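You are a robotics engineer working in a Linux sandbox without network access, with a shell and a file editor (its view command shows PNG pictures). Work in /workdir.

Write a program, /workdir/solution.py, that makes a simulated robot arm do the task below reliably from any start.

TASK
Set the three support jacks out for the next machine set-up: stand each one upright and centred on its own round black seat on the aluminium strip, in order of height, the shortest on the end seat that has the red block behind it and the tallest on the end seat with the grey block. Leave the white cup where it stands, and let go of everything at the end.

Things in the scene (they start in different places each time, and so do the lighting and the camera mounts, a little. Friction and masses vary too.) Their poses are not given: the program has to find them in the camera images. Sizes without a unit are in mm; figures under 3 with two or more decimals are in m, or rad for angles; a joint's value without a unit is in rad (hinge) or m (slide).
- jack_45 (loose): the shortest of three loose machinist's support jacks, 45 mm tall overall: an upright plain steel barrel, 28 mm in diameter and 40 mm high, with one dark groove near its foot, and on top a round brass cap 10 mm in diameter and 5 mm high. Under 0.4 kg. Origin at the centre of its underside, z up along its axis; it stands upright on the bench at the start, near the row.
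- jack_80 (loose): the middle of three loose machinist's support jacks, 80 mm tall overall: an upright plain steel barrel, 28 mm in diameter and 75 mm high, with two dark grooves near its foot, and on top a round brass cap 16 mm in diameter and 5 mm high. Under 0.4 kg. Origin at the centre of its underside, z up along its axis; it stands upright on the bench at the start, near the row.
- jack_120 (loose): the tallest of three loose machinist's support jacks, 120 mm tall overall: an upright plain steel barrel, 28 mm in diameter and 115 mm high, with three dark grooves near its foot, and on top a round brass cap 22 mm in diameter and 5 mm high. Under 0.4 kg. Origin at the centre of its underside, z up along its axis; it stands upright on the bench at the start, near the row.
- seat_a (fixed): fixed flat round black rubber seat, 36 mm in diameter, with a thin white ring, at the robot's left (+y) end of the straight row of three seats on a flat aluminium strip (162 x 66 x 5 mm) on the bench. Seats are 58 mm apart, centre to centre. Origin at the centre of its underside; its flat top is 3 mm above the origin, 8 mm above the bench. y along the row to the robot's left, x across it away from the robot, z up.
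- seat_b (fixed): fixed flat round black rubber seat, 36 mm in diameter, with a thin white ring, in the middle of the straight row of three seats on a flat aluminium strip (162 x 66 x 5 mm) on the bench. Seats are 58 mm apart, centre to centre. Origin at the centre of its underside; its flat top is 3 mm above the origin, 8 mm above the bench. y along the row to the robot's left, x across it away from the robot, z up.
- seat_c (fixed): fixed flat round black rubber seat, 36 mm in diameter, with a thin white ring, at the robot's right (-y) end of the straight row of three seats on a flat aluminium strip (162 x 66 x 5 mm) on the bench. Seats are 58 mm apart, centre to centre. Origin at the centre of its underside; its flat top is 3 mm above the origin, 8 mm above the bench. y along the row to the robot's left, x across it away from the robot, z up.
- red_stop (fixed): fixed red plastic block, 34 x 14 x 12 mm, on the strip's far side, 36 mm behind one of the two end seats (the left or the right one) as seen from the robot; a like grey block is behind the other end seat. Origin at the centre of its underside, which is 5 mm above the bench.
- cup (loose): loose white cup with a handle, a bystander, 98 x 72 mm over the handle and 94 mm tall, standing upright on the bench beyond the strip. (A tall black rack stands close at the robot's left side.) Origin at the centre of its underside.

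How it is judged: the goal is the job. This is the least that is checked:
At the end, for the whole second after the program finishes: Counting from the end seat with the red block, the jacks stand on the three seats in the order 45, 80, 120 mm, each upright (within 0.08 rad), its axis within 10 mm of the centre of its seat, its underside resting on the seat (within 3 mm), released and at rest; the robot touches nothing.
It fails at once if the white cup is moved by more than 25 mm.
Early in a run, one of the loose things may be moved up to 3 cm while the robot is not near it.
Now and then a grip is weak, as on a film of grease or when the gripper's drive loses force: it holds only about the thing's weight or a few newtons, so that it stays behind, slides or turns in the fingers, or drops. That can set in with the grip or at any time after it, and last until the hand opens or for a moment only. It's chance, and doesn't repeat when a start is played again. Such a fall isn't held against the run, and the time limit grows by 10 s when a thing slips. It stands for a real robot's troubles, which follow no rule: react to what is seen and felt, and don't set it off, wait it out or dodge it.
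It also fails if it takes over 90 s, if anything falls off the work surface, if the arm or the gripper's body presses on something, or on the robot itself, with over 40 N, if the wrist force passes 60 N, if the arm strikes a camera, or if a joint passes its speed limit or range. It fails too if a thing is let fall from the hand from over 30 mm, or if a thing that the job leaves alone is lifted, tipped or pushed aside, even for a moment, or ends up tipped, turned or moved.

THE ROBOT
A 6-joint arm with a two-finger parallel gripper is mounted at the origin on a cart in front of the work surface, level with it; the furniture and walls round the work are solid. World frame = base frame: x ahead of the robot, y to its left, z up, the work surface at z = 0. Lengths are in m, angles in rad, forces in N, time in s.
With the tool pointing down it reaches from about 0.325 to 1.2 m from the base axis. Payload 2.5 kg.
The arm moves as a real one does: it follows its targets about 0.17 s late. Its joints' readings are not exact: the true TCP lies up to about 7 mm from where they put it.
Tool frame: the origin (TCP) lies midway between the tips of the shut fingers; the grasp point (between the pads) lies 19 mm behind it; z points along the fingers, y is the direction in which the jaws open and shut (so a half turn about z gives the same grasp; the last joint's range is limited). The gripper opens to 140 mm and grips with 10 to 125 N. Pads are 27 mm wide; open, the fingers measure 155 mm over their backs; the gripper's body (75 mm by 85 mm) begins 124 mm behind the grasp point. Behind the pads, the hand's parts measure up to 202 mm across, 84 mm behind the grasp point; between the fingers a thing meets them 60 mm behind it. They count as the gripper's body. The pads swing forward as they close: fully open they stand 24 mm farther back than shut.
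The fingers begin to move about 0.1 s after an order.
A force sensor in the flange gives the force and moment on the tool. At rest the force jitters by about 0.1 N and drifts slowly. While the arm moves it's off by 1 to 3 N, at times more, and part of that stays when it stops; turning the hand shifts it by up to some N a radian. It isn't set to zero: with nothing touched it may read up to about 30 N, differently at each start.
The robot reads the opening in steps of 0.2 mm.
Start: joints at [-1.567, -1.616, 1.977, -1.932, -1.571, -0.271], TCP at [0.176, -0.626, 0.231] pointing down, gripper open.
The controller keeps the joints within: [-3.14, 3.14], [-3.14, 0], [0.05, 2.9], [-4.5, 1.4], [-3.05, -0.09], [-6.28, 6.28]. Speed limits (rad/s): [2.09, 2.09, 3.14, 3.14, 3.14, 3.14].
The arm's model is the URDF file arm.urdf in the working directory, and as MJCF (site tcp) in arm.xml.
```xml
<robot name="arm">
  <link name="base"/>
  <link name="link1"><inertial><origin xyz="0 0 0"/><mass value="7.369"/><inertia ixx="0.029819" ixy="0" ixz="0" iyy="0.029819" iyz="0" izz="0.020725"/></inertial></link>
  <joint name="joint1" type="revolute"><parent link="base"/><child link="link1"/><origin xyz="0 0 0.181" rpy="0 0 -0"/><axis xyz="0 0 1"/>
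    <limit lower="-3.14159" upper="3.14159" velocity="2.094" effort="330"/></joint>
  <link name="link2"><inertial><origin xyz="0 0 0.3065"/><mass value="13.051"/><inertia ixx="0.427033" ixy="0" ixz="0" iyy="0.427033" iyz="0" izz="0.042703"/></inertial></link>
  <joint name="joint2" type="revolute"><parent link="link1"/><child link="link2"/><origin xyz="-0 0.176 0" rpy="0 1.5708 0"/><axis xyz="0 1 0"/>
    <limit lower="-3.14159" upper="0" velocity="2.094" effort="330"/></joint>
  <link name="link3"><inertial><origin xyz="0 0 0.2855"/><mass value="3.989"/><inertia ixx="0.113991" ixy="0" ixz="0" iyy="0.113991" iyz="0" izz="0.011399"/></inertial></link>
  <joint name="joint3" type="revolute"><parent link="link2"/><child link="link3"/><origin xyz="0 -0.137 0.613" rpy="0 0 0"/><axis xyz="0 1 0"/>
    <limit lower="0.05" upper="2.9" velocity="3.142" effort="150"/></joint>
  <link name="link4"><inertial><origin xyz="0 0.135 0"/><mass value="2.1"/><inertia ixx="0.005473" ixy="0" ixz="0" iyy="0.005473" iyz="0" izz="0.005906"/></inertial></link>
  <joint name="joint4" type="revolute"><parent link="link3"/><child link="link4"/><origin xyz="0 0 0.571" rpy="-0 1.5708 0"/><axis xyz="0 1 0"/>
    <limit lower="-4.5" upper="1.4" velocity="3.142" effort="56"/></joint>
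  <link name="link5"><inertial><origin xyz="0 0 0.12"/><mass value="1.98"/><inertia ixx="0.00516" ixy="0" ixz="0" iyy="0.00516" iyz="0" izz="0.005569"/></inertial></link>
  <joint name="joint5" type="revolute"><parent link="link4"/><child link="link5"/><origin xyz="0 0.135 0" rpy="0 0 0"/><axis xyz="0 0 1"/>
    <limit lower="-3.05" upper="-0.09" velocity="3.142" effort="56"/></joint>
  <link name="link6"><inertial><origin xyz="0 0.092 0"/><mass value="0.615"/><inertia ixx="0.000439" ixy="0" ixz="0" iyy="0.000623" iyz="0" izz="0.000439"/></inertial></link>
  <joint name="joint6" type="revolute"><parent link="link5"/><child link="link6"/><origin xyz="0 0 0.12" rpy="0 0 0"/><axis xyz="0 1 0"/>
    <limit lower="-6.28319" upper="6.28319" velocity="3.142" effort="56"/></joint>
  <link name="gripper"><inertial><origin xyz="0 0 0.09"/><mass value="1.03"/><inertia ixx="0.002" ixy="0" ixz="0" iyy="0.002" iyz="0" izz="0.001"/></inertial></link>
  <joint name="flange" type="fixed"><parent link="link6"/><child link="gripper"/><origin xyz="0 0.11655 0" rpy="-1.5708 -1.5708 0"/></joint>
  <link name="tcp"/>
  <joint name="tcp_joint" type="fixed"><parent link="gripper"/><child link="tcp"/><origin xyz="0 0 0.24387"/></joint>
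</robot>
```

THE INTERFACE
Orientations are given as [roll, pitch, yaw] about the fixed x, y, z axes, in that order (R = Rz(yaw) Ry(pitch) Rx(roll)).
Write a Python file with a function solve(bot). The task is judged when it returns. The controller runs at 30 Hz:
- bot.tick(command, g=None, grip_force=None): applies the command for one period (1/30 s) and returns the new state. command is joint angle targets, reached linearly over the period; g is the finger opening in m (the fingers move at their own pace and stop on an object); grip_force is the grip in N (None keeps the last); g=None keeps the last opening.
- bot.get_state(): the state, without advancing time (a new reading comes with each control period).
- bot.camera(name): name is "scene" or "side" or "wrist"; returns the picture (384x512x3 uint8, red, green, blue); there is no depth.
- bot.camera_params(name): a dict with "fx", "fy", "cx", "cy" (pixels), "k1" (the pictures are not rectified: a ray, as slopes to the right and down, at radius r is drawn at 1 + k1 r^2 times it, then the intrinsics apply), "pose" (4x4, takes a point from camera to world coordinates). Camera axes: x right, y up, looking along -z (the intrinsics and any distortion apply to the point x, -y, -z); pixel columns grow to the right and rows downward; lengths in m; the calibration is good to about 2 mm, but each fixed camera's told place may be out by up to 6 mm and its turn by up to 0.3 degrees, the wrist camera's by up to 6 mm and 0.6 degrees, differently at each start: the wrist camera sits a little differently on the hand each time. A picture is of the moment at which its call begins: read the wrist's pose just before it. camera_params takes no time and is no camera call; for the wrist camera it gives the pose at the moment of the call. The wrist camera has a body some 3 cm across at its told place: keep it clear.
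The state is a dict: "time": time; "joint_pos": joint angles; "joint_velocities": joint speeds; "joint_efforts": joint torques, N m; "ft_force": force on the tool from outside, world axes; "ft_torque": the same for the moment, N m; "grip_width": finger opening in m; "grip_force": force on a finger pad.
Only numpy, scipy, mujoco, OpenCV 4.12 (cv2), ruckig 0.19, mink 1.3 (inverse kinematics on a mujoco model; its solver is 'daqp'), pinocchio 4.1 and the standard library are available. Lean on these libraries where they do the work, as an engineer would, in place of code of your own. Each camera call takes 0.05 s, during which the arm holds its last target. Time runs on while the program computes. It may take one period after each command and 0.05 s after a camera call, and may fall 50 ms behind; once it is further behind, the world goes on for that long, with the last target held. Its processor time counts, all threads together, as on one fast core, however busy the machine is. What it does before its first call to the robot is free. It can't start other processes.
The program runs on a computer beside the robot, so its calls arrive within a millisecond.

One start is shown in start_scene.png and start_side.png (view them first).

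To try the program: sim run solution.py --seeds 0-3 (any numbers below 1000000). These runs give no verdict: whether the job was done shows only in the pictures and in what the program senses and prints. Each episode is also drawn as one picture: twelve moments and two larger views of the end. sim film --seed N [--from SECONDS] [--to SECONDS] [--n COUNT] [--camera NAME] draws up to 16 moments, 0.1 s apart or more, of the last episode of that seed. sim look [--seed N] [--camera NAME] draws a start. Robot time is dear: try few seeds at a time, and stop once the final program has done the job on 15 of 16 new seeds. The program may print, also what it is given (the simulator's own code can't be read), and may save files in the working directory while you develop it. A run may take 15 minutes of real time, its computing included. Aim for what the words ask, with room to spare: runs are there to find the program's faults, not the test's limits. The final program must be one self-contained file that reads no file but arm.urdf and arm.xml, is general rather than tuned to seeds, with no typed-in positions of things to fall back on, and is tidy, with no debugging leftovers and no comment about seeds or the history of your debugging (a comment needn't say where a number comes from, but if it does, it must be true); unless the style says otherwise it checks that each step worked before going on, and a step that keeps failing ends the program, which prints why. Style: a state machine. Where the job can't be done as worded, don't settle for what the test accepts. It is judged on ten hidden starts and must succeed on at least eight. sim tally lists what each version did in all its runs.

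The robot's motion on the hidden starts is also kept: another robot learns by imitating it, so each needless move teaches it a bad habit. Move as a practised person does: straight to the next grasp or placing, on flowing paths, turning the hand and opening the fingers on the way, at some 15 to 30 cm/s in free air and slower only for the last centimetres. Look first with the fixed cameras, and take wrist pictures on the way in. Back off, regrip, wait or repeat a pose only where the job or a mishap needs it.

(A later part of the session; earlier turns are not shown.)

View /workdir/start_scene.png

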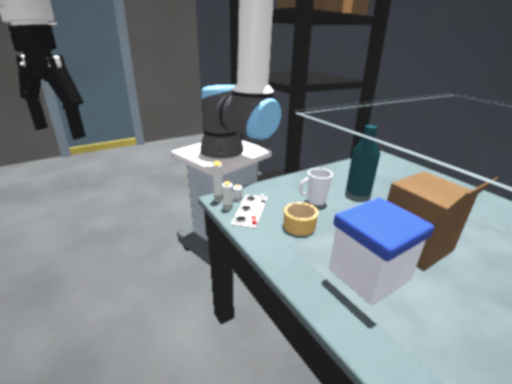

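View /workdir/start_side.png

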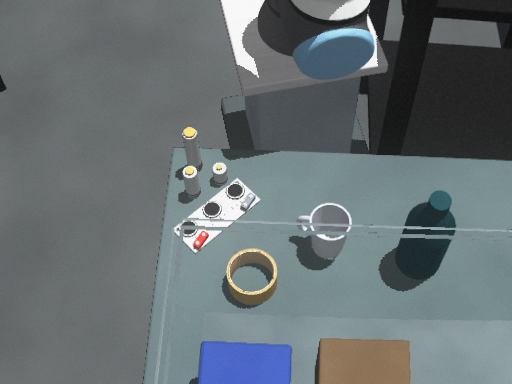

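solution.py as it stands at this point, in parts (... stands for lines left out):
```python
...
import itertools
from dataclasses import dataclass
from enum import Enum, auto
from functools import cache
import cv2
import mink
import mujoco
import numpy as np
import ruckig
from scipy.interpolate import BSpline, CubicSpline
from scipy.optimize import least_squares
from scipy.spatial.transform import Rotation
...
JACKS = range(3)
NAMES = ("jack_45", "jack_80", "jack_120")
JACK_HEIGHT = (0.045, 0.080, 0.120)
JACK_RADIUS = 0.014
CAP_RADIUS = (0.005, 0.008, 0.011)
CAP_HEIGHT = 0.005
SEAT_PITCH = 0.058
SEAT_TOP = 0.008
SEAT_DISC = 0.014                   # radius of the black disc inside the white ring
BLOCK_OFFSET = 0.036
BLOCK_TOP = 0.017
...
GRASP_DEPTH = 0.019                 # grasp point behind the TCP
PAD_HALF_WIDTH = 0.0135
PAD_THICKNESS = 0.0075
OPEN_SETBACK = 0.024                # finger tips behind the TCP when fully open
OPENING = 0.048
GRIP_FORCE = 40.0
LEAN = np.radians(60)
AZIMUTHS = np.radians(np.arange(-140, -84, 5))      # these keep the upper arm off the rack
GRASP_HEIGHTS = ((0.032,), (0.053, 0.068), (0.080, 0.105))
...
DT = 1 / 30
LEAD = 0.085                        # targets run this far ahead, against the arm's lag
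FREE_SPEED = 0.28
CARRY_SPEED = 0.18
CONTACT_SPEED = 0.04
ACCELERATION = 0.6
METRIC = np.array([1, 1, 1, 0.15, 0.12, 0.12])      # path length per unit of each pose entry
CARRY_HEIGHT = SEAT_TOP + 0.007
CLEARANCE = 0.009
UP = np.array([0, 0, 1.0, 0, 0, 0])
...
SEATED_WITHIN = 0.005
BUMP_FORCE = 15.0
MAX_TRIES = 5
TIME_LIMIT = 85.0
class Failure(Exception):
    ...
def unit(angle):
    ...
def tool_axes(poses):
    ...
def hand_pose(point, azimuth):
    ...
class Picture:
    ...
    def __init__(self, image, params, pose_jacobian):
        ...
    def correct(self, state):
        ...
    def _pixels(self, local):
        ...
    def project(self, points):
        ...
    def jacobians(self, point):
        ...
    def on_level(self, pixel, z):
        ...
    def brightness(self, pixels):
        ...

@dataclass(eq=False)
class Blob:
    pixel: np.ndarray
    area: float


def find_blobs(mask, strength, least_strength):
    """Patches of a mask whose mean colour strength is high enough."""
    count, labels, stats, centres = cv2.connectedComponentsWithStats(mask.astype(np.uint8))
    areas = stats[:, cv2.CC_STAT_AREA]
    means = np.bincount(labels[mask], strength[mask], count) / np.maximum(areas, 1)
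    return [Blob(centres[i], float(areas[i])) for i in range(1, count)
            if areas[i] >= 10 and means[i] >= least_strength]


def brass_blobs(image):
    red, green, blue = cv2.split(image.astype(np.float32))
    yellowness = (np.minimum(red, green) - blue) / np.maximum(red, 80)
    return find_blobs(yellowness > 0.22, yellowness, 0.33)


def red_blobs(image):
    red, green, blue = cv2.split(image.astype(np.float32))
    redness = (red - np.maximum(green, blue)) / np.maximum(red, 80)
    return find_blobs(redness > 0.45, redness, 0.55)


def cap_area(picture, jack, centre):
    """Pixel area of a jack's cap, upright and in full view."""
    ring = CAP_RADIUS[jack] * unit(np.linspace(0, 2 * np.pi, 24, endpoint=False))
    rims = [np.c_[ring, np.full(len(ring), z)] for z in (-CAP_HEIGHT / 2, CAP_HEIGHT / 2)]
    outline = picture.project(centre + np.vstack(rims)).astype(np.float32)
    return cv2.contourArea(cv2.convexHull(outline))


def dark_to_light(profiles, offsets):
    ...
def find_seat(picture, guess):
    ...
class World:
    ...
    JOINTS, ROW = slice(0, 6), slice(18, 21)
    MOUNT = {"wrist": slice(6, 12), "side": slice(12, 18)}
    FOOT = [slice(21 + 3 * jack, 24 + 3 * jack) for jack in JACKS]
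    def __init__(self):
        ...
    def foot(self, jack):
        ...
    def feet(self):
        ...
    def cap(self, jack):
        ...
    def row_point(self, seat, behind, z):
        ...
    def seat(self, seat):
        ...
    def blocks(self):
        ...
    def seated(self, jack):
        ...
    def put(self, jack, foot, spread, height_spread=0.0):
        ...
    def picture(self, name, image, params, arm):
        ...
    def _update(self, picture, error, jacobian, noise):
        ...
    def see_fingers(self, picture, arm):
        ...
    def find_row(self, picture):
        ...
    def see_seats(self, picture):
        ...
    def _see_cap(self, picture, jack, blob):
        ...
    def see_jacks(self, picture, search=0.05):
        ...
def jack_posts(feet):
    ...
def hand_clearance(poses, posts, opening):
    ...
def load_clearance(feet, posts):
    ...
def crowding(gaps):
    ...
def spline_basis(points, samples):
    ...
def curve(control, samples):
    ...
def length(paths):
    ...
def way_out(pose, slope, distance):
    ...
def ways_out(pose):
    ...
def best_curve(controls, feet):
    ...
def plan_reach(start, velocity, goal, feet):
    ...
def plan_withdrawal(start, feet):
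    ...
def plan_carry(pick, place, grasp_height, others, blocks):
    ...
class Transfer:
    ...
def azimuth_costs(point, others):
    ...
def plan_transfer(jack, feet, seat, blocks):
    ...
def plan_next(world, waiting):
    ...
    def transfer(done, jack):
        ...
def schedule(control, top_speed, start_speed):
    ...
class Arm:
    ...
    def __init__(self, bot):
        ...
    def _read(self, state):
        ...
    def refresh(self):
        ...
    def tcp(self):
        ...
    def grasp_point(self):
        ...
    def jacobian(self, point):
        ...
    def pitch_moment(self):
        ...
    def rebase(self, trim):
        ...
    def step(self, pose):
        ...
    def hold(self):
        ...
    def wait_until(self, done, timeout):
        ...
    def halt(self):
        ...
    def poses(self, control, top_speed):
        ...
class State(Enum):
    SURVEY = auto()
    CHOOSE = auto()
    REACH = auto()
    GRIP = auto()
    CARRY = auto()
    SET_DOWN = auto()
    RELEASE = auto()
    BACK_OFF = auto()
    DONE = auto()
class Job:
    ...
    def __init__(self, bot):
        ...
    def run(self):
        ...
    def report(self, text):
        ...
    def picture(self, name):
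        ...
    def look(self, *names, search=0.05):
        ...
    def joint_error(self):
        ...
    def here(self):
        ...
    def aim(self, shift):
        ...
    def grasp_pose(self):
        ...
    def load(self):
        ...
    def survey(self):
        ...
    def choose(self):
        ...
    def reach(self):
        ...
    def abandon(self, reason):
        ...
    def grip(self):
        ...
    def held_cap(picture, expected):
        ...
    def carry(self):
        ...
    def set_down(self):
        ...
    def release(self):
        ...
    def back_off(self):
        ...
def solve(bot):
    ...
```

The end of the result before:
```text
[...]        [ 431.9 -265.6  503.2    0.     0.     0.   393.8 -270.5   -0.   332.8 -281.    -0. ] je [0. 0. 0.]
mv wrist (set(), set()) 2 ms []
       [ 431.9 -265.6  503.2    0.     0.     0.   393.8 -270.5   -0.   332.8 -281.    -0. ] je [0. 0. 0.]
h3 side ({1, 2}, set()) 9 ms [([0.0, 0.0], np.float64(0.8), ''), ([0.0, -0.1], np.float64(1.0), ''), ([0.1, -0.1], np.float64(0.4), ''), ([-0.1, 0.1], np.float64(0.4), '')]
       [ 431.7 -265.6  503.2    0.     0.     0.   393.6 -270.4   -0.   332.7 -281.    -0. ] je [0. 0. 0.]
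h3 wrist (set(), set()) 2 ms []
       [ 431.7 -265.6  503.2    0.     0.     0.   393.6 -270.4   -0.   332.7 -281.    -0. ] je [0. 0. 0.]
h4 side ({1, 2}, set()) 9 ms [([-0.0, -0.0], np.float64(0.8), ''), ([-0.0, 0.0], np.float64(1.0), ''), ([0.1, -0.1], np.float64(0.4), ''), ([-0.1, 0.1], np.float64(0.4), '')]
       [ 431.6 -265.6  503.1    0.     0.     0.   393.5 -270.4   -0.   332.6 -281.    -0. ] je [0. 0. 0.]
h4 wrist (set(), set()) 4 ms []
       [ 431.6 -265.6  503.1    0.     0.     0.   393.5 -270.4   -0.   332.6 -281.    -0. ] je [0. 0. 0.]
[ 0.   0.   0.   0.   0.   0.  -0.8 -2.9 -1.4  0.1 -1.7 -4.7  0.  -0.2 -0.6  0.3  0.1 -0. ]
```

```bash
cd /workdir; cat > off2.py <<'E'
import pickle,glob,time,numpy as np,cv2,solution as S
np.set_printoptions(precision=1,suppress=True,linewidth=220)
class Bot:
    def get_state(s): return s.p['s']
    def camera_params(s,n): return s.p['p']
    def camera(s,n): return s.p['im']
rows=[]
for f in sorted(glob.glob('data/ex3*')):
    L,P=pickle.load(open(f,'rb'));b=Bot();b.p=P[0];j=S.Job(b);w=j.world
    pic=j.picture('side');w.find_row(pic);w.see_jacks(pic)
    b.p=P[2];w.see_fingers(j.picture('wrist'),j.arm);b.p=P[9];j.look('side');row=[]
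    for p in (P[9],P[10],P[-3]):
        b.p=p;pic=j.picture(p['n']);im=cv2.resize(p['im'][...,::-1],None,fx=4,fy=4,interpolation=0)
        r,g,bl=cv2.split(p['im'].astype(np.float32));y=(np.minimum(r,g)-bl)/np.maximum(r,80)
        print([(bb.pixel,bb.area,round(float(y[int(bb.pixel[1]),int(bb.pixel[0])]),2)) for bb in S.brass_blobs(p['im'])]);print('   exp',[(pic.project(w.cap(k)),round(S.cap_area(pic,k,w.cap(k)))) for k in w.found])
        for q in [w.cap(k) for k in w.found]+[w.seat(k) for k in range(3)]: cv2.circle(im,tuple((pic.project(q)*4+1.5).astype(int).tolist()),3,(255,0,0),-1)
        row.append(np.hstack([im[300:900,550:1350]])[:,:680])
    rows.append(np.hstack(row))
cv2.imwrite('a.png',np.vstack(rows))
E
python off2.py
```

View /workdir/a.png

```text
[(array([197.3, 136.3]), 20.0, 0.38), (array([189.3, 142.7]), 114.0, 0.39), (array([220., 143.]), 51.0, 0.39)]
   exp [(array([220. , 143.1]), 67), (array([189.3, 142.7]), 128)]
[]
   exp [(array([275. , 155.4]), 133), (array([317.2, 147.6]), 303)]
[(array([207.2, 109. ]), 479.0, 0.34), (array([158.1, 135.1]), 198.0, 0.34), (array([124.4, 225.4]), 115.0, 0.35)]
   exp [(array([160.2, 132.9]), 240), (array([208.3, 108. ]), 540)]
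[(array([192.6, 133.5]), 51.0, 0.4), (array([188.7, 149. ]), 109.0, 0.4), (array([220.2, 159.5]), 18.0, 0.39)]
   exp [(array([192.6, 133.5]), 64), (array([188.7, 149. ]), 126)]
[(array([316.2, 149.9]), 263.0, 0.34), (array([273.8, 180.3]), 36.0, 0.34), (array([261.4, 192.3]), 141.0, 0.35)]
   exp [(array([261.9, 185.2]), 169), (array([314.8, 144.3]), 295)]
[(array([205.3, 110.4]), 489.0, 0.37), (array([139.7, 183.2]), 310.0, 0.37)]
   exp [(array([141.3, 174.2]), 345), (array([203.8, 105. ]), 525)]
[(array([193.5, 121.9]), 108.0, 0.37), (array([222.6, 158.9]), 19.0, 0.37), (array([205.8, 161.6]), 54.0, 0.37)]
   exp [(array([205.8, 161.6]), 67), (array([193.5, 121.9]), 118)]
[]
   exp [(array([306.8, 162.3]), 135), (array([267.7, 156.1]), 310)]
[]
   exp [(array([204.5, 135.3]), 229), (array([139. , 129.1]), 628)]
```

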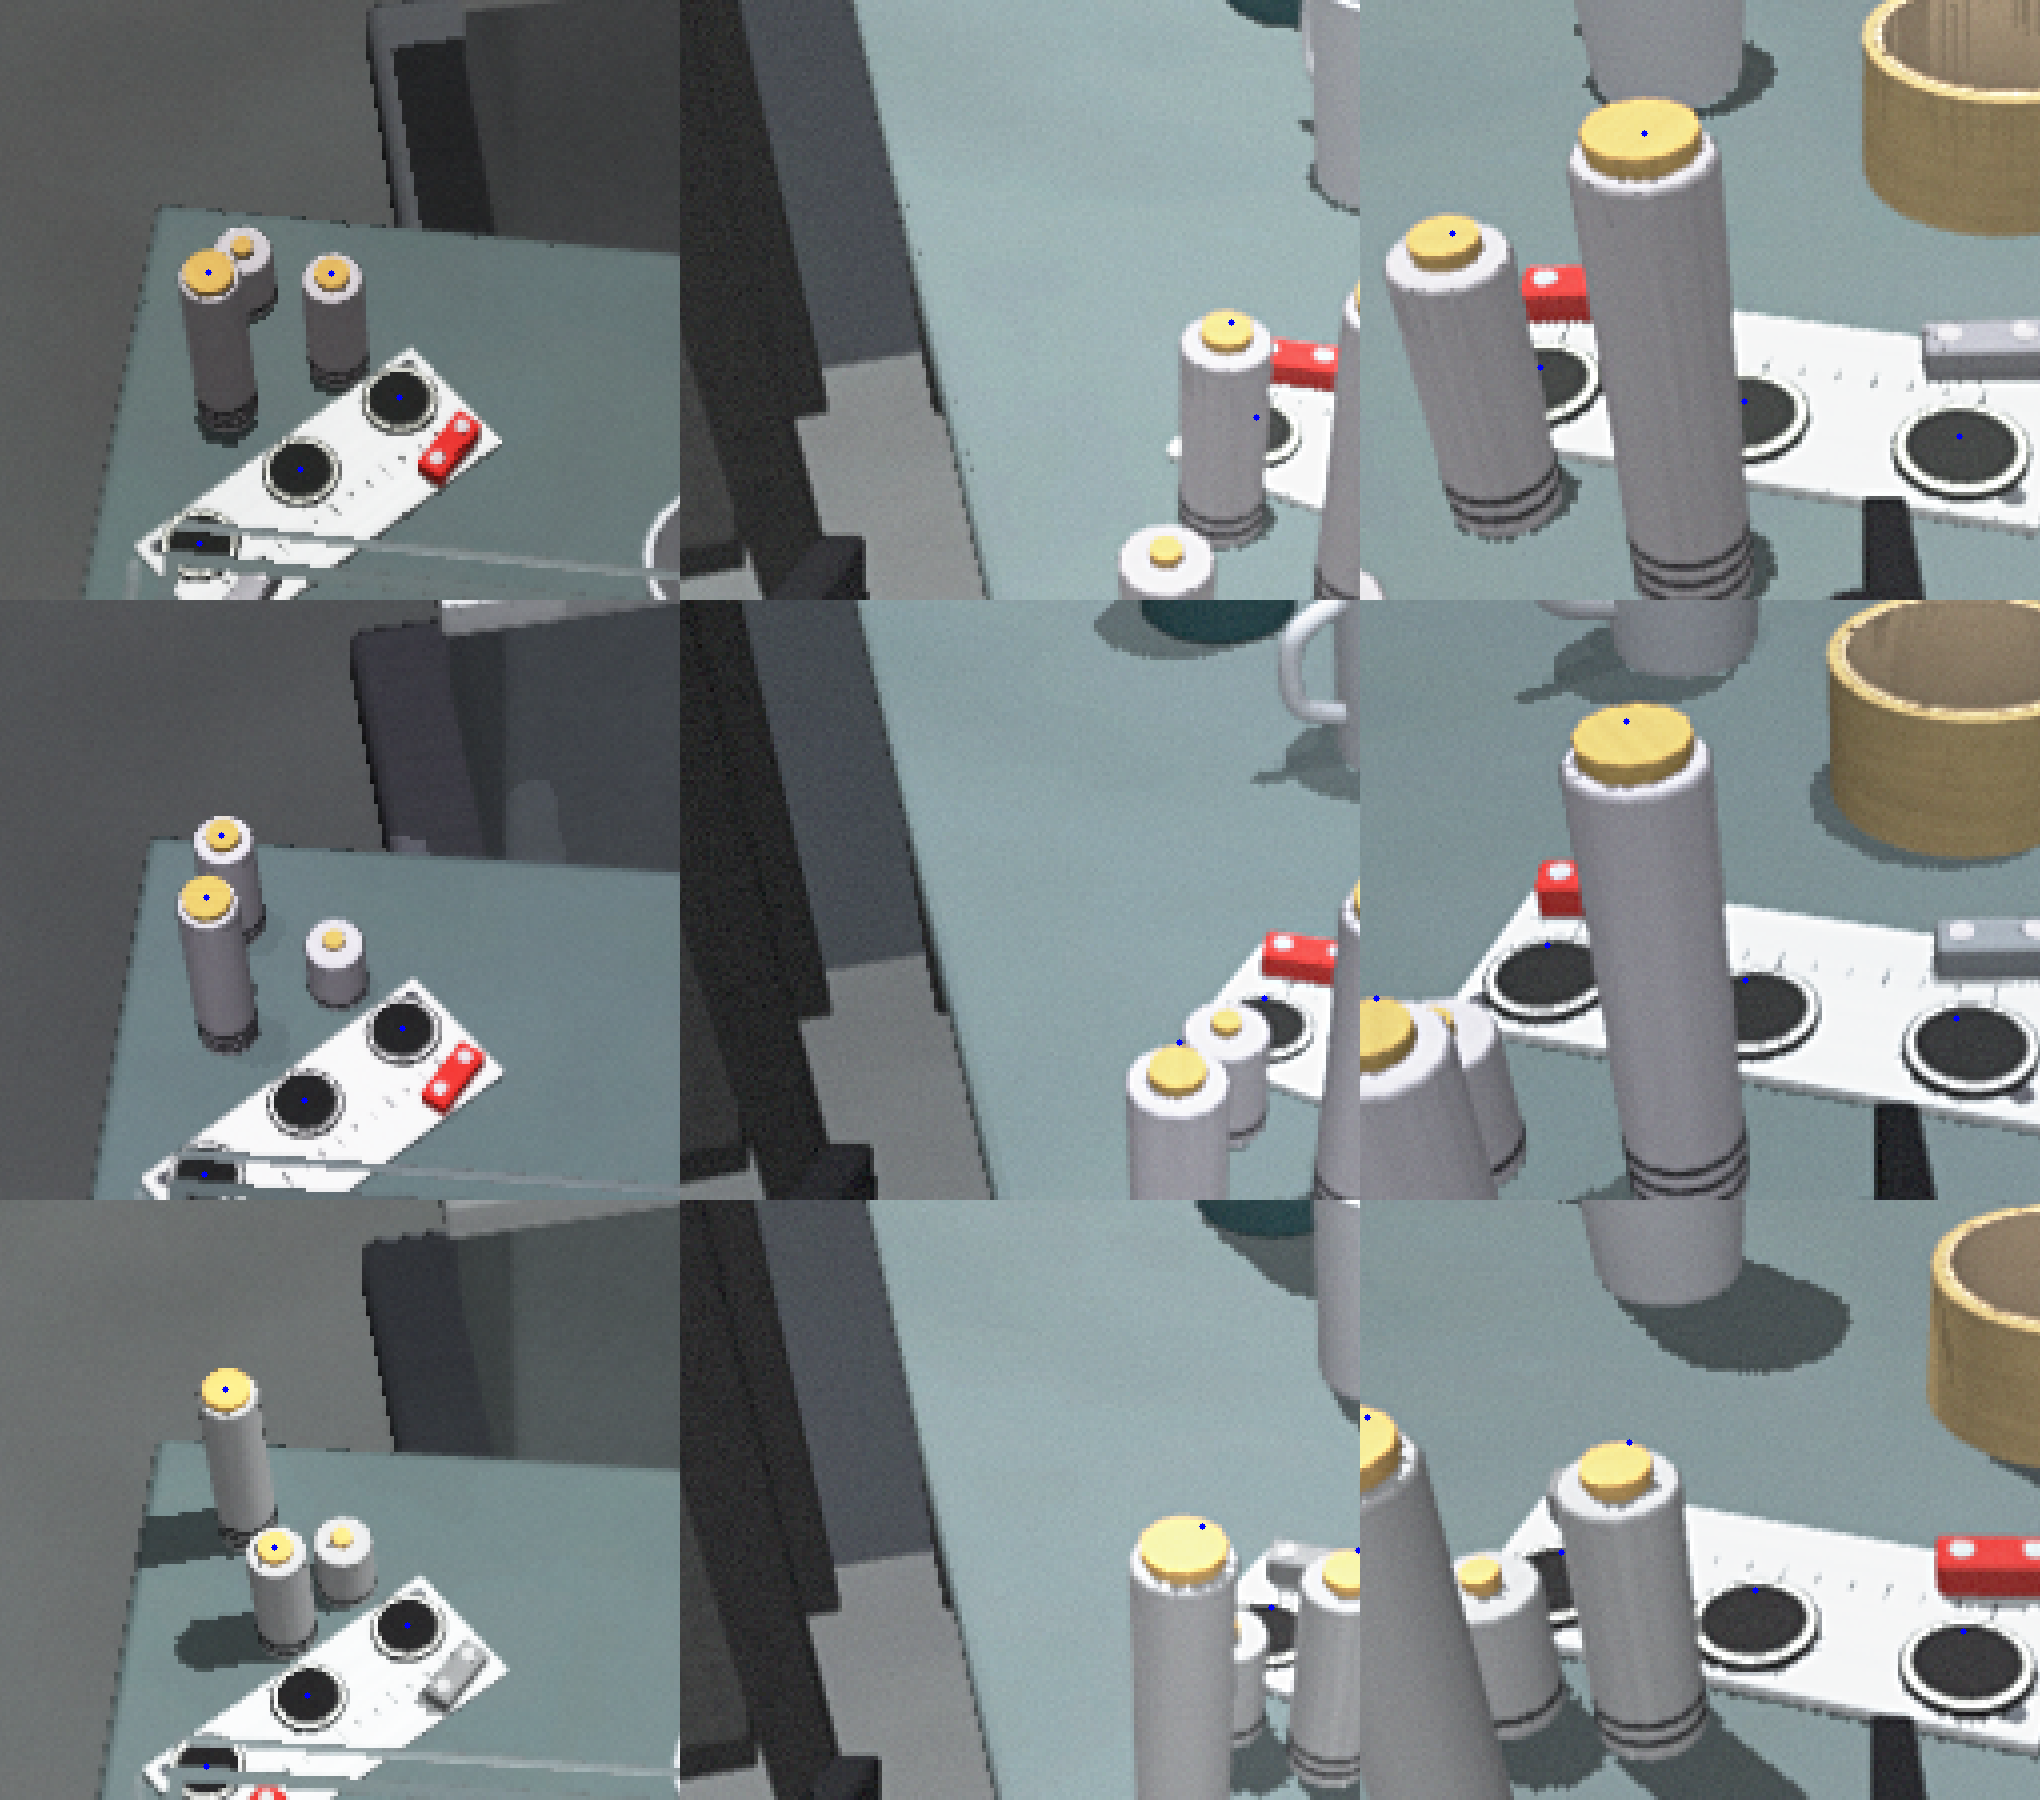

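```bash
cd /workdir; sed -i 's/find_blobs(yellowness > 0.22, yellowness, 0.33)/find_blobs(yellowness > 0.14, yellowness, 0.22)/' solution.py; python off2.py | sed 's/array//g'; python -c "
import cv2,solution as S
for s in range(1,13):
    im=cv2.imread(f'pics/look_{6+2*s}.png')[...,::-1].copy();print([(b.pixel.round().astype(int).tolist(),int(b.area)) for b in S.brass_blobs(im)],[(b.pixel.round().tolist(),b.area) for b in S.red_blobs(im)])
"; python off1.py | sed 's/np.float64//g' | cut -c1-210 | tail -64
```

```text
[(([197.5, 136.2]), 26.0, 0.38), (([189.3, 142.7]), 124.0, 0.39), (([220. , 143.1]), 62.0, 0.39), (([246.7, 260.3]), 1473.0, -0.17)]
   exp [(([197.6, 136.2]), 27), (([220. , 143.1]), 67), (([189.3, 142.7]), 128)]
[(([316.8, 149.2]), 280.0, 0.32), (([273.7, 157.5]), 112.0, 0.34), (([258.5, 212.5]), 52.0, 0.34)]
   exp [(([259.8, 209.2]), 71), (([275. , 155.4]), 133), (([317.3, 147.6]), 303)]
[(([207.3, 109.1]), 504.0, 0.34), (([158.1, 135.2]), 212.0, 0.34), (([124.4, 225.4]), 128.0, 0.35)]
   exp [(([149.5, 208.3]), 140), (([160.2, 132.9]), 240), (([208.3, 108. ]), 540)]
[(([192.7, 133.4]), 55.0, 0.4), (([188.7, 149. ]), 116.0, 0.4), (([220.4, 159.3]), 21.0, 0.39), (([248.1, 257. ]), 1395.0, -0.19)]
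   exp [(([220.4, 159.3]), 28), (([192.7, 133.4]), 64), (([188.7, 149. ]), 126)]
[(([316.1, 149.8]), 277.0, 0.34), (([273.7, 180.2]), 39.0, 0.34), (([261.3, 192.3]), 150.0, 0.35)]
   exp [(([273.5, 174. ]), 55), (([261.8, 185.1]), 169), (([314.7, 144.4]), 295)]
[(([205.3, 110.4]), 511.0, 0.37), (([139.7, 183.2]), 326.0, 0.37), (([158.5, 178.8]), 13.0, 0.37)]
   exp [(([165.7, 160.3]), 99), (([141.1, 174.1]), 344), (([203.8, 105. ]), 525)]
[(([193.5, 122. ]), 113.0, 0.38), (([222.5, 159. ]), 26.0, 0.38), (([206. , 161.6]), 61.0, 0.37), (([238.2, 268.3]), 1456.0, -0.16)]
   exp [(([222.5, 159. ]), 28), (([206. , 161.6]), 67), (([193.6, 122. ]), 118)]
[(([263.1, 162.1]), 305.0, 0.28), (([304.4, 168. ]), 125.0, 0.27)]
   exp [(([276.2, 175.2]), 54), (([306.6, 162.2]), 135), (([267.9, 156. ]), 310)]
[(([130.4, 137.6]), 639.0, 0.34), (([201. , 142.5]), 224.0, 0.34), (([167.3, 168.7]), 85.0, 0.3)]
   exp [(([171. , 160.8]), 94), (([204.2, 135.1]), 229), (([139.3, 128.9]), 627)]
[([214, 118], 115), ([210, 159], 64), ([241, 157], 26), ([241, 265], 1498), ([365, 363], 3761)] [([224.0, 228.0], 119.0)]
[([194, 122], 112), ([190, 160], 60), ([222, 159], 26), ([238, 268], 1455)] [([200.0, 230.0], 121.0)]
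[([198, 136], 27), ([189, 143], 123), ([220, 143], 61), ([247, 260], 1477)] [([249.0, 187.0], 121.0)]
[([236, 130], 113), ([215, 136], 24), ([207, 152], 59), ([241, 256], 1398)] [([212.0, 225.0], 111.0)]
[([189, 125], 111), ([189, 162], 59), ([217, 161], 23), ([228, 265], 1506), ([361, 360], 4332)] [([253.0, 197.0], 119.0)]
[([193, 133], 55), ([189, 149], 116), ([220, 159], 21), ([248, 257], 1393)] [([250.0, 194.0], 108.0)]
[([232, 134], 116), ([207, 143], 25), ([202, 160], 62), ([258, 265], 1499)] [([267.0, 196.0], 113.0)]
[([196, 132], 141), ([224, 133], 61), ([227, 259], 1492), ([358, 355], 5296)] [([212.0, 215.0], 106.0)]
[([198, 113], 112), ([193, 151], 60), ([222, 151], 25), ([225, 263], 1418)] [([204.0, 225.0], 113.0)]
[([201, 119], 119), ([195, 161], 61), ([226, 160], 27)] [([254.0, 200.0], 90.0)]
[([190, 124], 115), ([217, 154], 64), ([189, 174], 23), ([231, 269], 1536)] [([250.0, 199.0], 116.0)]
[([197, 143], 134), ([224, 143], 60), ([250, 254], 1453)] [([261.0, 190.0], 107.0)]
h0 side ({0, 1, 2}, set()) 16 ms [([0.0, 0.0], (0.7), ''), ([-0.0, 0.0], (0.8), ''), ([-0.0, -0.0], (0.8), ''), ([-0.0, 0.0], (0.4), ''), ([-0.0, -0.1], (0.6), '')]
       [ 429.7 -263.8  522.3  367.6 -239.1   -0.   325.3 -281.7   -0.   381.9 -292.9   -0. ] je [0. 0. 0.]
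mv wrist ({1, 2}, set()) 8 ms [([3.0, 3.6], (0.9), ''), ([0.3, 2.0], (1.3), ''), ([0.5, 0.5], (0.7), ''), ([0.5, -0.5], (0.4), '')]
       [ 426.  -269.3  524.6  363.8 -244.5   -0.   321.  -287.2   -0.   378.3 -298.1   -0. ] je [ 0.4  1.  -0.4]
mv wrist ({0, 1, 2}, set()) 8 ms [([0.4, 0.5], (1.0), ''), ([-0.2, 1.1], (1.0), ''), ([0.1, 1.1], (1.1), ''), ([-0.4, 1.0], (1.0), ''), ([0.5, 0.6], (0.4), '')]
       [ 425.8 -270.6  528.6  363.3 -245.9   -0.   320.6 -288.4   -0.   378.2 -299.2   -0. ] je [ 0.3  1.6 -0.6]
mv wrist ({0, 1, 2}, set()) 5 ms [([0.0, -0.1], (1.0), ''), ([-0.0, 0.3], (1.2), ''), ([-0.1, 0.5], (1.1), ''), ([0.2, 0.3], (0.4), '')]
       [ 425.8 -270.7  528.1  363.2 -246.1   -0.   320.6 -288.5   -0.   378.2 -299.3   -0. ] je [ 0.3  1.7 -0.5]
h0 wrist ({1, 2}, set()) 4 ms [([0.0, -0.2], (1.1), ''), ([-0.1, 0.3], (1.2), ''), ([0.1, 0.2], (0.4), '')]
       [ 425.8 -270.8  527.5  363.2 -246.2   -0.   320.5 -288.6   -0.   378.2 -299.3   -0. ] je [ 0.3  1.7 -0.6]
h1 side ({0, 1, 2}, {0}) 8 ms [([-0.3, -0.2], (0.7), ''), ([0.0, 0.3], (0.8), ''), ([-6.3, -7.2], (0.8), 'REJ'), ([-0.0, 0.0], (0.8), ''), ([0.1, 0.0], (0.4), ''), ([0.0, -0.1], (0.6), '')]
       [ 425.7 -270.8  526.6  345.8 -255.2   -0.   320.5 -288.6   -0.   378.1 -299.4   -0. ] je [ 0.3  1.8 -0.6]
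h1 wrist ({1, 2}, set()) 7 ms [([-0.0, -0.3], (1.1), ''), ([-0.2, 0.3], (1.2), ''), ([-0.6, 0.5], (0.4), ''), ([0.1, 0.1], (0.7), '')]
       [ 425.5 -270.9  531.6  345.5 -255.4   -0.   320.4 -288.7   -0.   378.  -299.5   -0. ] je [ 0.4  2.  -0.9]
h2 side ({0, 1, 2}, set()) 13 ms [([-0.3, -0.2], (0.7), ''), ([-0.0, 0.2], (0.8), ''), ([0.0, 0.0], (0.8), ''), ([0.1, 0.1], (0.4), ''), ([-0.0, -0.1], (0.6), '')]
       [ 425.4 -270.9  530.8  345.5 -255.4   -0.   320.4 -288.7   -0.   377.9 -299.5   -0. ] je [ 0.   2.2 -0.8]
h2 wrist ({1, 2}, set()) 11 ms [([0.0, -1.0], (1.2), ''), ([-0.3, -0.4], (1.3), ''), ([-0.2, -0.1], (1.1), ''), ([-0.0, -0.3], (0.6), ''), ([0.3, -0.3], (0.4), '')]
       [ 425.2 -270.4  531.6  345.2 -255.    -0.   320.2 -288.4   -0.   377.7 -299.2   -0. ] je [-0.2  2.3 -1.2]
mv wrist ({1, 2}, set()) 9 ms [([-0.0, -0.5], (1.3), ''), ([-0.3, -0.2], (1.3), ''), ([-0.2, -0.0], (1.1), ''), ([-0.2, -0.1], (0.6), ''), ([0.2, -0.1], (0.4), '')]
       [ 425.1 -270.5  532.2  345.1 -255.    -0.   320.1 -288.4   -0.   377.6 -299.3   -0. ] je [-0.2  2.3 -1.4]
mv wrist ({1, 2}, set()) 7 ms [([-0.2, -0.2], (1.2), ''), ([-0.4, 0.1], (1.2), ''), ([-0.5, 0.2], (0.7), ''), ([0.0, 0.1], (1.0), ''), ([0.0, 0.1], (0.4), '')]
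       [ 424.9 -270.5  532.4  345.  -255.    -0.   320.  -288.4   -0.   377.5 -299.3   -0. ] je [ 0.1  2.5 -1.5]
h3 side ({0, 1, 2}, set()) 8 ms [([-0.2, -0.2], (0.7), ''), ([-0.0, 0.1], (0.8), ''), ([0.0, 0.0], (0.8), ''), ([0.1, 0.1], (0.4), ''), ([-0.1, -0.1], (0.6), '')]
       [ 424.9 -270.5  531.8  345.  -255.    -0.   320.  -288.4   -0.   377.5 -299.3   -0. ] je [ 0.1  2.6 -1.6]
h3 wrist ({1, 2}, set()) 7 ms [([-0.2, -0.1], (1.3), ''), ([-0.3, 0.2], (1.3), ''), ([-0.3, 0.3], (0.6), ''), ([0.2, 0.1], (1.1), ''), ([0.2, 0.1], (0.4), '')]
       [ 424.8 -270.5  532.   344.8 -255.1   -0.   319.9 -288.5   -0.   377.3 -299.4   -0. ] je [ 0.1  2.7 -1.7]
h4 side ({0, 1, 2}, set()) 7 ms [([-0.1, -0.2], (0.7), ''), ([-0.0, 0.0], (0.7), ''), ([0.0, 0.0], (0.8), ''), ([0.1, 0.1], (0.4), ''), ([-0.0, -0.1], (0.5), '')]
       [ 424.8 -270.5  531.6  344.8 -255.1   -0.   319.9 -288.5   -0.   377.3 -299.4   -0. ] je [-0.1  2.3 -1.6]
h4 wrist ({2}, set()) 4 ms [([1.1, 0.7], (1.6), ''), ([0.3, 0.2], (0.4), '')]
       [ 424.8 -270.6  530.9  344.9 -255.1   -0.   320.  -288.5   -0.   377.4 -299.5   -0. ] je [-0.1  2.4 -1.6]
[ 0.5  3.   3.   1.  -0.4  0.6 -1.6  0.   4.4  1.7  1.   3.  -3.1 -0.9  0.6  1.7 -3.3 -0.4]
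True ({0, 1, 2}, {0, 1, 2}) -1 [([-0.1, -1.2], (0.4), ''), ([-0.1, 0.1], (0.4), ''), ([-0.0, -0.0], (0.6), ''), ([-0.0, -0.0], (0.7), ''), ([-0.0, -0.0], (0.5), '')] 0.013985930000000035
True [-3.9, -0.1, -2.1, 0.2, -0.3, -1.0, -0.2, -2.0, -0.2, 0.0, -1.6, -0.6, -0.8] [-0.8 -2.9 -1.4  0.1 -1.7 -4.7]
h0 side ({0, 1, 2}, {1}) 5 ms [([-0.0, 0.0], (0.6), ''), ([16.0, 2.1], (0.7), 'REJ'), ([0.0, -0.0], (0.5), ''), ([-0.0, -0.0], (0.7), ''), ([0.1, -0.1], (0.4), ''), ([-0.1, 0.1], (0.4), '')]
       [ 432.2 -265.7  503.3  372.7 -239.2   -0.   394.  -270.2   -0.   333.4 -281.    -0. ] je [0. 0. 0.]
mv wrist ({1, 2}, set()) 5 ms [([-0.2, 7.8], (0.6), ''), ([0.8, -0.6], (0.9), ''), ([1.4, -1.2], (0.9), ''), ([1.3, 0.1], (1.1), '')]
       [ 425.1 -269.6  507.4  365.2 -243.    -0.   386.6 -274.    -0.   324.9 -284.6   -0. ] je [ 0.5  1.  -0.5]
mv wrist ({1, 2}, set()) 5 ms [([-0.1, 0.4], (0.8), ''), ([0.4, 1.0], (1.1), ''), ([1.2, 0.6], (0.4), ''), ([-0.2, 0.0], (0.7), '')]
       [ 425.1 -270.7  506.1  365.2 -243.9   -0.   386.3 -274.8   -0.   324.7 -285.1   -0. ] je [ 0.4  1.6 -0.9]
mv wrist ({1, 2}, set()) 5 ms [([-0.3, 0.0], (0.8), ''), ([-0.0, 0.6], (0.8), ''), ([0.2, 0.7], (0.4), ''), ([-0.2, 0.2], (0.6), '')]
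       [ 424.8 -271.1  505.5  364.9 -244.3   -0.   386.  -275.2   -0.   324.5 -285.4   -0. ] je [ 0.4  1.9 -0.9]
h0 wrist ({1, 2}, set()) 5 ms [([-0.1, -0.1], (0.9), ''), ([-0.0, 0.3], (0.9), ''), ([0.1, 0.3], (0.4), ''), ([-0.2, 0.2], (0.7), '')]
       [ 424.7 -271.2  505.4  364.8 -244.4   -0.   385.9 -275.3   -0.   324.4 -285.4   -0. ] je [ 0.4  2.1 -1. ]
h1 side ({0, 1, 2}, set()) 5 ms [([-0.4, 0.4], (0.5), ''), ([-0.1, 0.2], (0.6), ''), ([-0.0, -0.0], (0.5), ''), ([0.1, -0.2], (0.4), ''), ([0.1, -0.0], (0.4), '')]
       [ 424.4 -271.   505.1  364.5 -244.2   -0.   385.7 -275.3   -0.   324.3 -285.5   -0. ] je [ 0.4  2.2 -1.2]
h1 wrist ({1, 2}, set()) 5 ms [([-0.2, -0.2], (1.0), ''), ([-0.1, 0.1], (0.9), ''), ([0.0, 0.3], (0.5), ''), ([-0.3, 0.1], (0.7), '')]
       [ 424.3 -271.1  505.1  364.4 -244.2   -0.   385.6 -275.3   -0.   324.2 -285.5   -0. ] je [ 0.5  2.3 -1.2]
h2 side ({0, 1, 2}, set()) 5 ms [([-0.3, 0.3], (0.6), ''), ([0.0, 0.1], (0.7), ''), ([-0.1, 0.0], (0.6), ''), ([0.1, -0.2], (0.4), ''), ([0.1, -0.0], (0.4), '')]
       [ 424.1 -271.   504.8  364.3 -244.2   -0.   385.5 -275.2   -0.   324.1 -285.5   -0. ] je [ 0.1  2.5 -1.2]
h2 wrist ({0, 1, 2}, set()) 5 ms [([-0.7, -0.6], (1.0), ''), ([-0.5, -0.1], (1.0), ''), ([-0.7, 0.2], (1.2), ''), ([-0.0, -0.2], (0.4), ''), ([-0.1, -0.1], (0.4), '')]
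       [ 423.4 -271.2  505.   363.4 -244.5   -0.   384.8 -275.6   -0.   323.6 -285.8   -0. ] je [-0.1  2.3 -1.5]
mv wrist ({0, 1, 2}, set()) 5 ms [([0.3, -0.2], (1.0), ''), ([0.2, -0.1], (0.9), ''), ([0.1, 0.4], (1.2), ''), ([0.5, 0.2], (0.4), ''), ([0.3, -0.0], (0.4), '')]
       [ 423.5 -271.3  505.   363.5 -244.6   -0.   384.9 -275.6   -0.   323.7 -285.8   -0. ] je [-0.1  2.5 -1.6]
mv wrist ({0, 1, 2}, set()) 5 ms [([0.3, -0.4], (1.2), ''), ([0.4, -0.1], (1.0), ''), ([0.3, 0.1], (1.3), ''), ([0.4, 0.1], (0.4), ''), ([0.4, -0.1], (0.4), '')]
       [ 423.5 -271.6  505.   363.5 -244.9   -0.   384.8 -275.9   -0.   323.5 -286.1   -0. ] je [ 0.1  2.9 -1.9]
h3 side ({0, 1, 2}, set()) 5 ms [([-0.3, 0.2], (0.5), ''), ([-0.0, 0.1], (0.6), ''), ([-0.1, 0.1], (0.6), ''), ([0.1, -0.1], (0.4), ''), ([0.1, -0.0], (0.4), '')]
       [ 423.4 -271.6  504.9  363.4 -244.9   -0.   384.7 -275.9   -0.   323.5 -286.1   -0. ] je [ 0.3  3.2 -2.1]
h3 wrist ({0, 1, 2}, set()) 5 ms [([-1.0, 0.0], (1.3), ''), ([-0.6, 0.2], (1.0), ''), ([-0.4, 0.3], (1.0), ''), ([-0.3, 0.0], (0.4), ''), ([-0.2, 0.0], (0.4), '')]
       [ 423.3 -271.2  504.7  363.3 -244.6   -0.   384.7 -275.6   -0.   323.5 -285.8   -0. ] je [ 0.3  3.2 -2. ]
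h4 side ({0, 1, 2}, set()) 5 ms [([-0.2, 0.2], (0.6), ''), ([-0.0, 0.1], (0.7), ''), ([-0.0, 0.1], (0.6), ''), ([0.0, -0.1], (0.4), ''), ([0.0, -0.0], (0.4), '')]
       [ 423.2 -271.2  504.6  363.3 -244.6   -0.   384.6 -275.6   -0.   323.4 -285.9   -0. ] je [-0.1  2.7 -1.9]
h4 wrist ({1}, set()) 5 ms [([0.1, 0.5], (1.4), ''), ([0.0, 0.1], (0.6), ''), ([0.1, 0.0], (0.8), '')]
       [ 423.2 -271.3  504.6  363.3 -244.6   -0.   384.6 -275.6   -0.   323.4 -285.9   -0. ] je [-0.1  2.7 -1.9]
[ 1.9  2.9  2.8 -0.  -2.   0.2 -0.7 -3.  -0.8 -0.2 -1.  -3.8 -2.5 -3.5 -1.4  2.5 -3.   1.9]
```

```bash
cd /workdir; python - <<'E'
import cv2,numpy as np
for s in (8,12):
    im=cv2.imread(f'pics/look_{6+2*s}.png')[...,::-1].astype(np.float32);r,g,b=cv2.split(im);y=(np.minimum(r,g)-b)/np.maximum(r,80)
    np.set_printoptions(linewidth=200);v={8:132,12:143}[s];print((y[v-9:v+4,193:209]*100).astype(int))
E
```

```text
[[-6 -6 -6 -6 -4 -5 -5 -2  0  0  0  1  1 -2 -4 -5]
 [-5 -5 -4 -6 -6 -2  0  0  0  0  0  0  0  0  1 -6]
 [-4 -4 -5 -6 -1  0  0  0 10 15 24  5  0  0  0  0]
 [-4 -6 -6 -2  0  0  0 10 34 37 39 28  0  0  0  0]
 [-7 -6 -5  0  0  0  0 27 39 40 40 40  4  0  0  0]
 [25 31 32 26  6  0  0 25 40 41 41 39 13  0  0  0]
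 [38 40 39 39 36 34 16 13 30 37 40 34  4  0  0  0]
 [40 40 40 40 40 40 38  6 18 31 27 11  0  0  0  0]
 [40 40 41 40 40 40 39 37  3  1  0  0  0  0  0  0]
 [40 41 42 40 40 39 39 39  0  1  0  0  0  0  0  1]
 [41 40 41 40 40 40 40 41  7  1  1  0  0  0  0  0]
 [40 40 40 41 41 40 40 39 15  0  0  0  0  0  0  1]
 [40 41 40 40 40 40 39 36  3  0  1  0  0  1  2  1]]
[[-19 -19 -19 -20 -20 -21 -19 -19 -18 -17 -19 -18 -20 -18 -18 -18]
 [-21 -19 -18 -19 -18 -19 -19 -20 -19 -18 -19 -19 -19 -19 -17 -18]
 [-19 -18 -18 -19 -19 -19 -18 -21 -12 -10  -6  -8 -10 -18 -18 -18]
 [-21 -18 -21 -19 -19 -20  -8   0  -1  -1  -1   0  -1   0  -3 -12]
 [ 24  26  32  33  34  15   0  -1   0  -1   5   5   0  -1   0  -2]
 [ 38  38  38  38  38  38  38  25  13  37  39  39  17   0  -1  -1]
 [ 38  38  38  39  38  39  39  39  21  33  38  38  38   0  -1   0]
 [ 39  38  38  38  38  38  38  37  38   2  33  38  36   0  -1  -1]
 [ 38  38  38  38  38  38  38  38  38   6  16  38  33  -1  -1  -1]
 [ 38  39  38  38  38  38  37  38  38  12  -2  23   9  -1  -1  -1]
 [ 38  38  38  38  37  38  38  38  39  12  -2  -2  -1  -1  -1  -1]
 [ 38  38  38  38  38  38  38  39  35   7  -4  -2  -1  -1  -1  -1]
 [ 38  38  38  38  38  39  40  37  24  -1  -3  -3  -1  -1  -1  -2]]
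```

```bash
cd /workdir; python - <<'E'
import re
s=open('solution.py').read()
a=s.index('def find_blobs');b=s.index('def cap_area')
s=s[:a]+'''def find_blobs(mask):
    """The patches of a mask. Small ones that only touch by a thin neck are told apart."""
    blobs = []
    _, labels, stats, centres = cv2.connectedComponentsWithStats(mask.astype(np.uint8))
    for i in np.flatnonzero(stats[1:, cv2.CC_STAT_AREA] >= 10) + 1:
        left, top, width, height, area = stats[i]
        if area > 400:
            blobs.append(Blob(centres[i], area))
            continue
        patch = np.pad(labels[top:top + height, left:left + width] == i, 1)
        cores = cv2.erode(patch.astype(np.uint8), np.ones((3, 3), np.uint8))
        _, nearest = cv2.distanceTransformWithLabels(1 - cores, cv2.DIST_L2, 3)
        for core in np.unique(nearest[cores > 0]):
            rows, columns = np.nonzero(patch & (nearest == core))
            blobs.append(Blob(np.array([left + columns.mean(), top + rows.mean()]) - 1, len(rows)))
    return blobs


def brass_blobs(image):
    red, green, blue = cv2.split(image.astype(np.float32))
    return find_blobs(np.minimum(red, green) - blue > 0.16 * np.maximum(red, 90))


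def red_blobs(image):
    red, green, blue = cv2.split(image.astype(np.float32))
    return find_blobs(red - np.maximum(green, blue) > 0.45 * np.maximum(red, 90))


'''+s[b:]
open('solution.py','w').write(s)
E
python -c "
import cv2,solution as S,numpy as np
for s in range(1,13):
    im=cv2.imread(f'pics/look_{6+2*s}.png')[...,::-1].copy();print([(b.pixel.round().astype(int).tolist(),int(b.area)) for b in S.brass_blobs(im)],[(b.pixel.round().tolist(),int(b.area)) for b in S.red_blobs(im)])
    r,g,b=cv2.split(im.astype(np.float32));y=(np.minimum(r,g)-b)/np.maximum(r,90);print('   ',y[200:300,20:100].mean(),y[170:200,280:310].mean(),np.percentile(y[250:290,210:270],95))
";python off2.py | sed 's/array//g;s/np.int32//g'
```

```text
[([214, 118], 112), ([210, 159], 64), ([241, 157], 25), ([241, 265], 1465), ([366, 363], 3721)] [([225.0, 226.0], 82), ([220.0, 233.0], 37)]
    0.03299599 -0.09876424 0.31606367
[([194, 122], 111), ([190, 160], 59), ([222, 159], 25), ([238, 268], 1400), ([362, 360], 4336)] [([207.0, 224.0], 14), ([201.0, 229.0], 74), ([196.0, 235.0], 33)]
    -0.029968 -0.17217435 0.3057351
[([198, 136], 25), ([189, 143], 123), ([220, 143], 61), ([247, 260], 1413), ([358, 361], 4101)] [([249.0, 187.0], 121)]
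    -0.011655811 -0.14685117 0.3
[([236, 130], 110), ([215, 135], 23), ([207, 152], 58), ([241, 257], 1231), ([356, 365], 3449)] [([213.0, 225.0], 96), ([206.0, 228.0], 15)]
    -0.03987778 -0.15766215 0.2962963
[([189, 125], 109), ([189, 162], 57), ([217, 161], 22), ([229, 265], 1417), ([361, 360], 4301)] [([253.0, 197.0], 119)]
    -0.061400756 -0.08131724 0.3040299
[([193, 133], 53), ([189, 149], 116), ([220, 159], 20), ([248, 257], 1314), ([362, 362], 3984)] [([252.0, 192.0], 72), ([247.0, 199.0], 36)]
    -0.046951395 -0.21122429 0.30612245
[([232, 134], 113), ([207, 143], 25), ([202, 160], 62), ([258, 266], 1418), ([371, 365], 3473)] [([268.0, 194.0], 83), ([262.0, 201.0], 30)]
    -0.047994453 -0.16651301 0.3008945
[([202, 128], 22), ([195, 133], 117), ([224, 133], 58), ([227, 259], 1370), ([358, 355], 5272)] [([213.0, 214.0], 80), ([208.0, 221.0], 26)]
    -0.109544665 -0.062957406 0.288257
[([198, 113], 108), ([193, 151], 60), ([222, 151], 25), ([225, 263], 1299), ([364, 358], 4739)] [([205.0, 223.0], 87), ([200.0, 231.0], 26)]
    -0.03868501 -0.12230036 0.28276002
[([201, 119], 116), ([195, 161], 61), ([226, 161], 25), ([222, 271], 1175), ([350, 368], 2859)] [([254.0, 200.0], 90)]
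    0.028357483 -0.10015314 0.25
[([190, 124], 115), ([217, 154], 62), ([189, 174], 23), ([231, 270], 1452), ([358, 367], 3083)] [([255.0, 194.0], 15), ([250.0, 199.0], 74), ([245.0, 204.0], 27)]
    -0.019686116 -0.15350659 0.2837838
[([196, 143], 116), ([204, 141], 15), ([224, 143], 60), ([250, 254], 1399), ([365, 359], 4537)] [([263.0, 187.0], 69), ([257.0, 194.0], 29), ([261.0, 193.0], 9)]
    -0.030752204 -0.19390005 0.30805686
[(([197.6, 136.3]), 25, 0.38), (([189.3, 142.6]), 122, 0.39), (([220., 143.]), 60, 0.39), (([246.6, 260.3]), (1416), -0.17), (([357.5, 361.4]), (4096), 0.19)]
   exp [(([197.6, 136.3]), 27), (([220., 143.]), 67), (([189.3, 142.6]), 128)]
[(([474.5,   3.4]), (424), 0.17), (([380.7, 145. ]), (1883), 0.25), (([316.7, 149.2]), 277, 0.32), (([273.7, 157.4]), 110, 0.34), (([258.5, 212.5]), 52, 0.34)]
   exp [(([259.9, 209.2]), 71), (([274.9, 155.4]), 133), (([317.2, 147.6]), 303)]
[(([296.6, 107.3]), (2715), 0.23), (([207.3, 109.1]), (499), 0.34), (([158. , 135.2]), 211, 0.34), (([124.5, 225.4]), 126, 0.35)]
   exp [(([149.7, 208.2]), 140), (([160.1, 133. ]), 240), (([208.2, 108. ]), 540)]
[(([192.5, 133.4]), 53, 0.4), (([188.7, 148.9]), 115, 0.4), (([220.4, 159.3]), 21, 0.39), (([248.2, 257.1]), (1332), -0.21), (([361.8, 361.9]), (3981), 0.19)]
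   exp [(([220.4, 159.3]), 28), (([192.5, 133.4]), 64), (([188.7, 148.9]), 126)]
[(([459.1,   4. ]), 89, 0.17), (([467.2,   3.2]), 26, 0.16), (([471.4,   2.9]), 24, 0.17), (([478.7,   2.6]), 59, 0.18), (([492.1,   2.1]), 68, 0.18), (([502. ,   1.9]), 22, 0.19), (([508.4,   1.4]), 22, 0.17), (([446.9,   1.9]), 47, 0.18), (([373.3, 147.8]), (1926), 0.25), (([316.1, 149.9]), 272, 0.34), (([273.7, 180.2]), 39, 0.34), (([261.3, 192.3]), 150, 0.35)]
   exp [(([273.3, 174. ]), 55), (([261.6, 185.2]), 169), (([314.5, 144.3]), 295)]
[(([287.6, 112.6]), (2727), 0.24), (([205.3, 110.4]), (506), 0.37), (([139.6, 183.3]), 322, 0.37)]
   exp [(([165.4, 160.3]), 99), (([140.9, 174.3]), 345), (([203.4, 105. ]), 525)]
[(([193.5, 122. ]), 111, 0.37), (([222.3, 159. ]), 24, 0.38), (([205.9, 161.5]), 59, 0.37), (([238.2, 268.2]), (1403), -0.16), (([362.3, 360. ]), (4329), 0.21)]
   exp [(([222.4, 159. ]), 28), (([205.9, 161.5]), 67), (([193.5, 122. ]), 118)]
[(([473.5,   4.4]), (473), 0.15), (([394.1, 154.7]), (1924), 0.22), (([263.1, 162.1]), 301, 0.28), (([304.3, 168. ]), 122, 0.27)]
   exp [(([276.2, 175.4]), 54), (([306.4, 162.2]), 135), (([267.7, 156.1]), 310)]
[(([312.6, 116.4]), (2661), 0.21), (([130.4, 137.6]), (632), 0.34), (([201. , 142.5]), 217, 0.33), (([167.2, 168.8]), 82, 0.3)]
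   exp [(([171., 161.]), 94), (([204. , 135.2]), 229), (([138.9, 129. ]), 628)]
```

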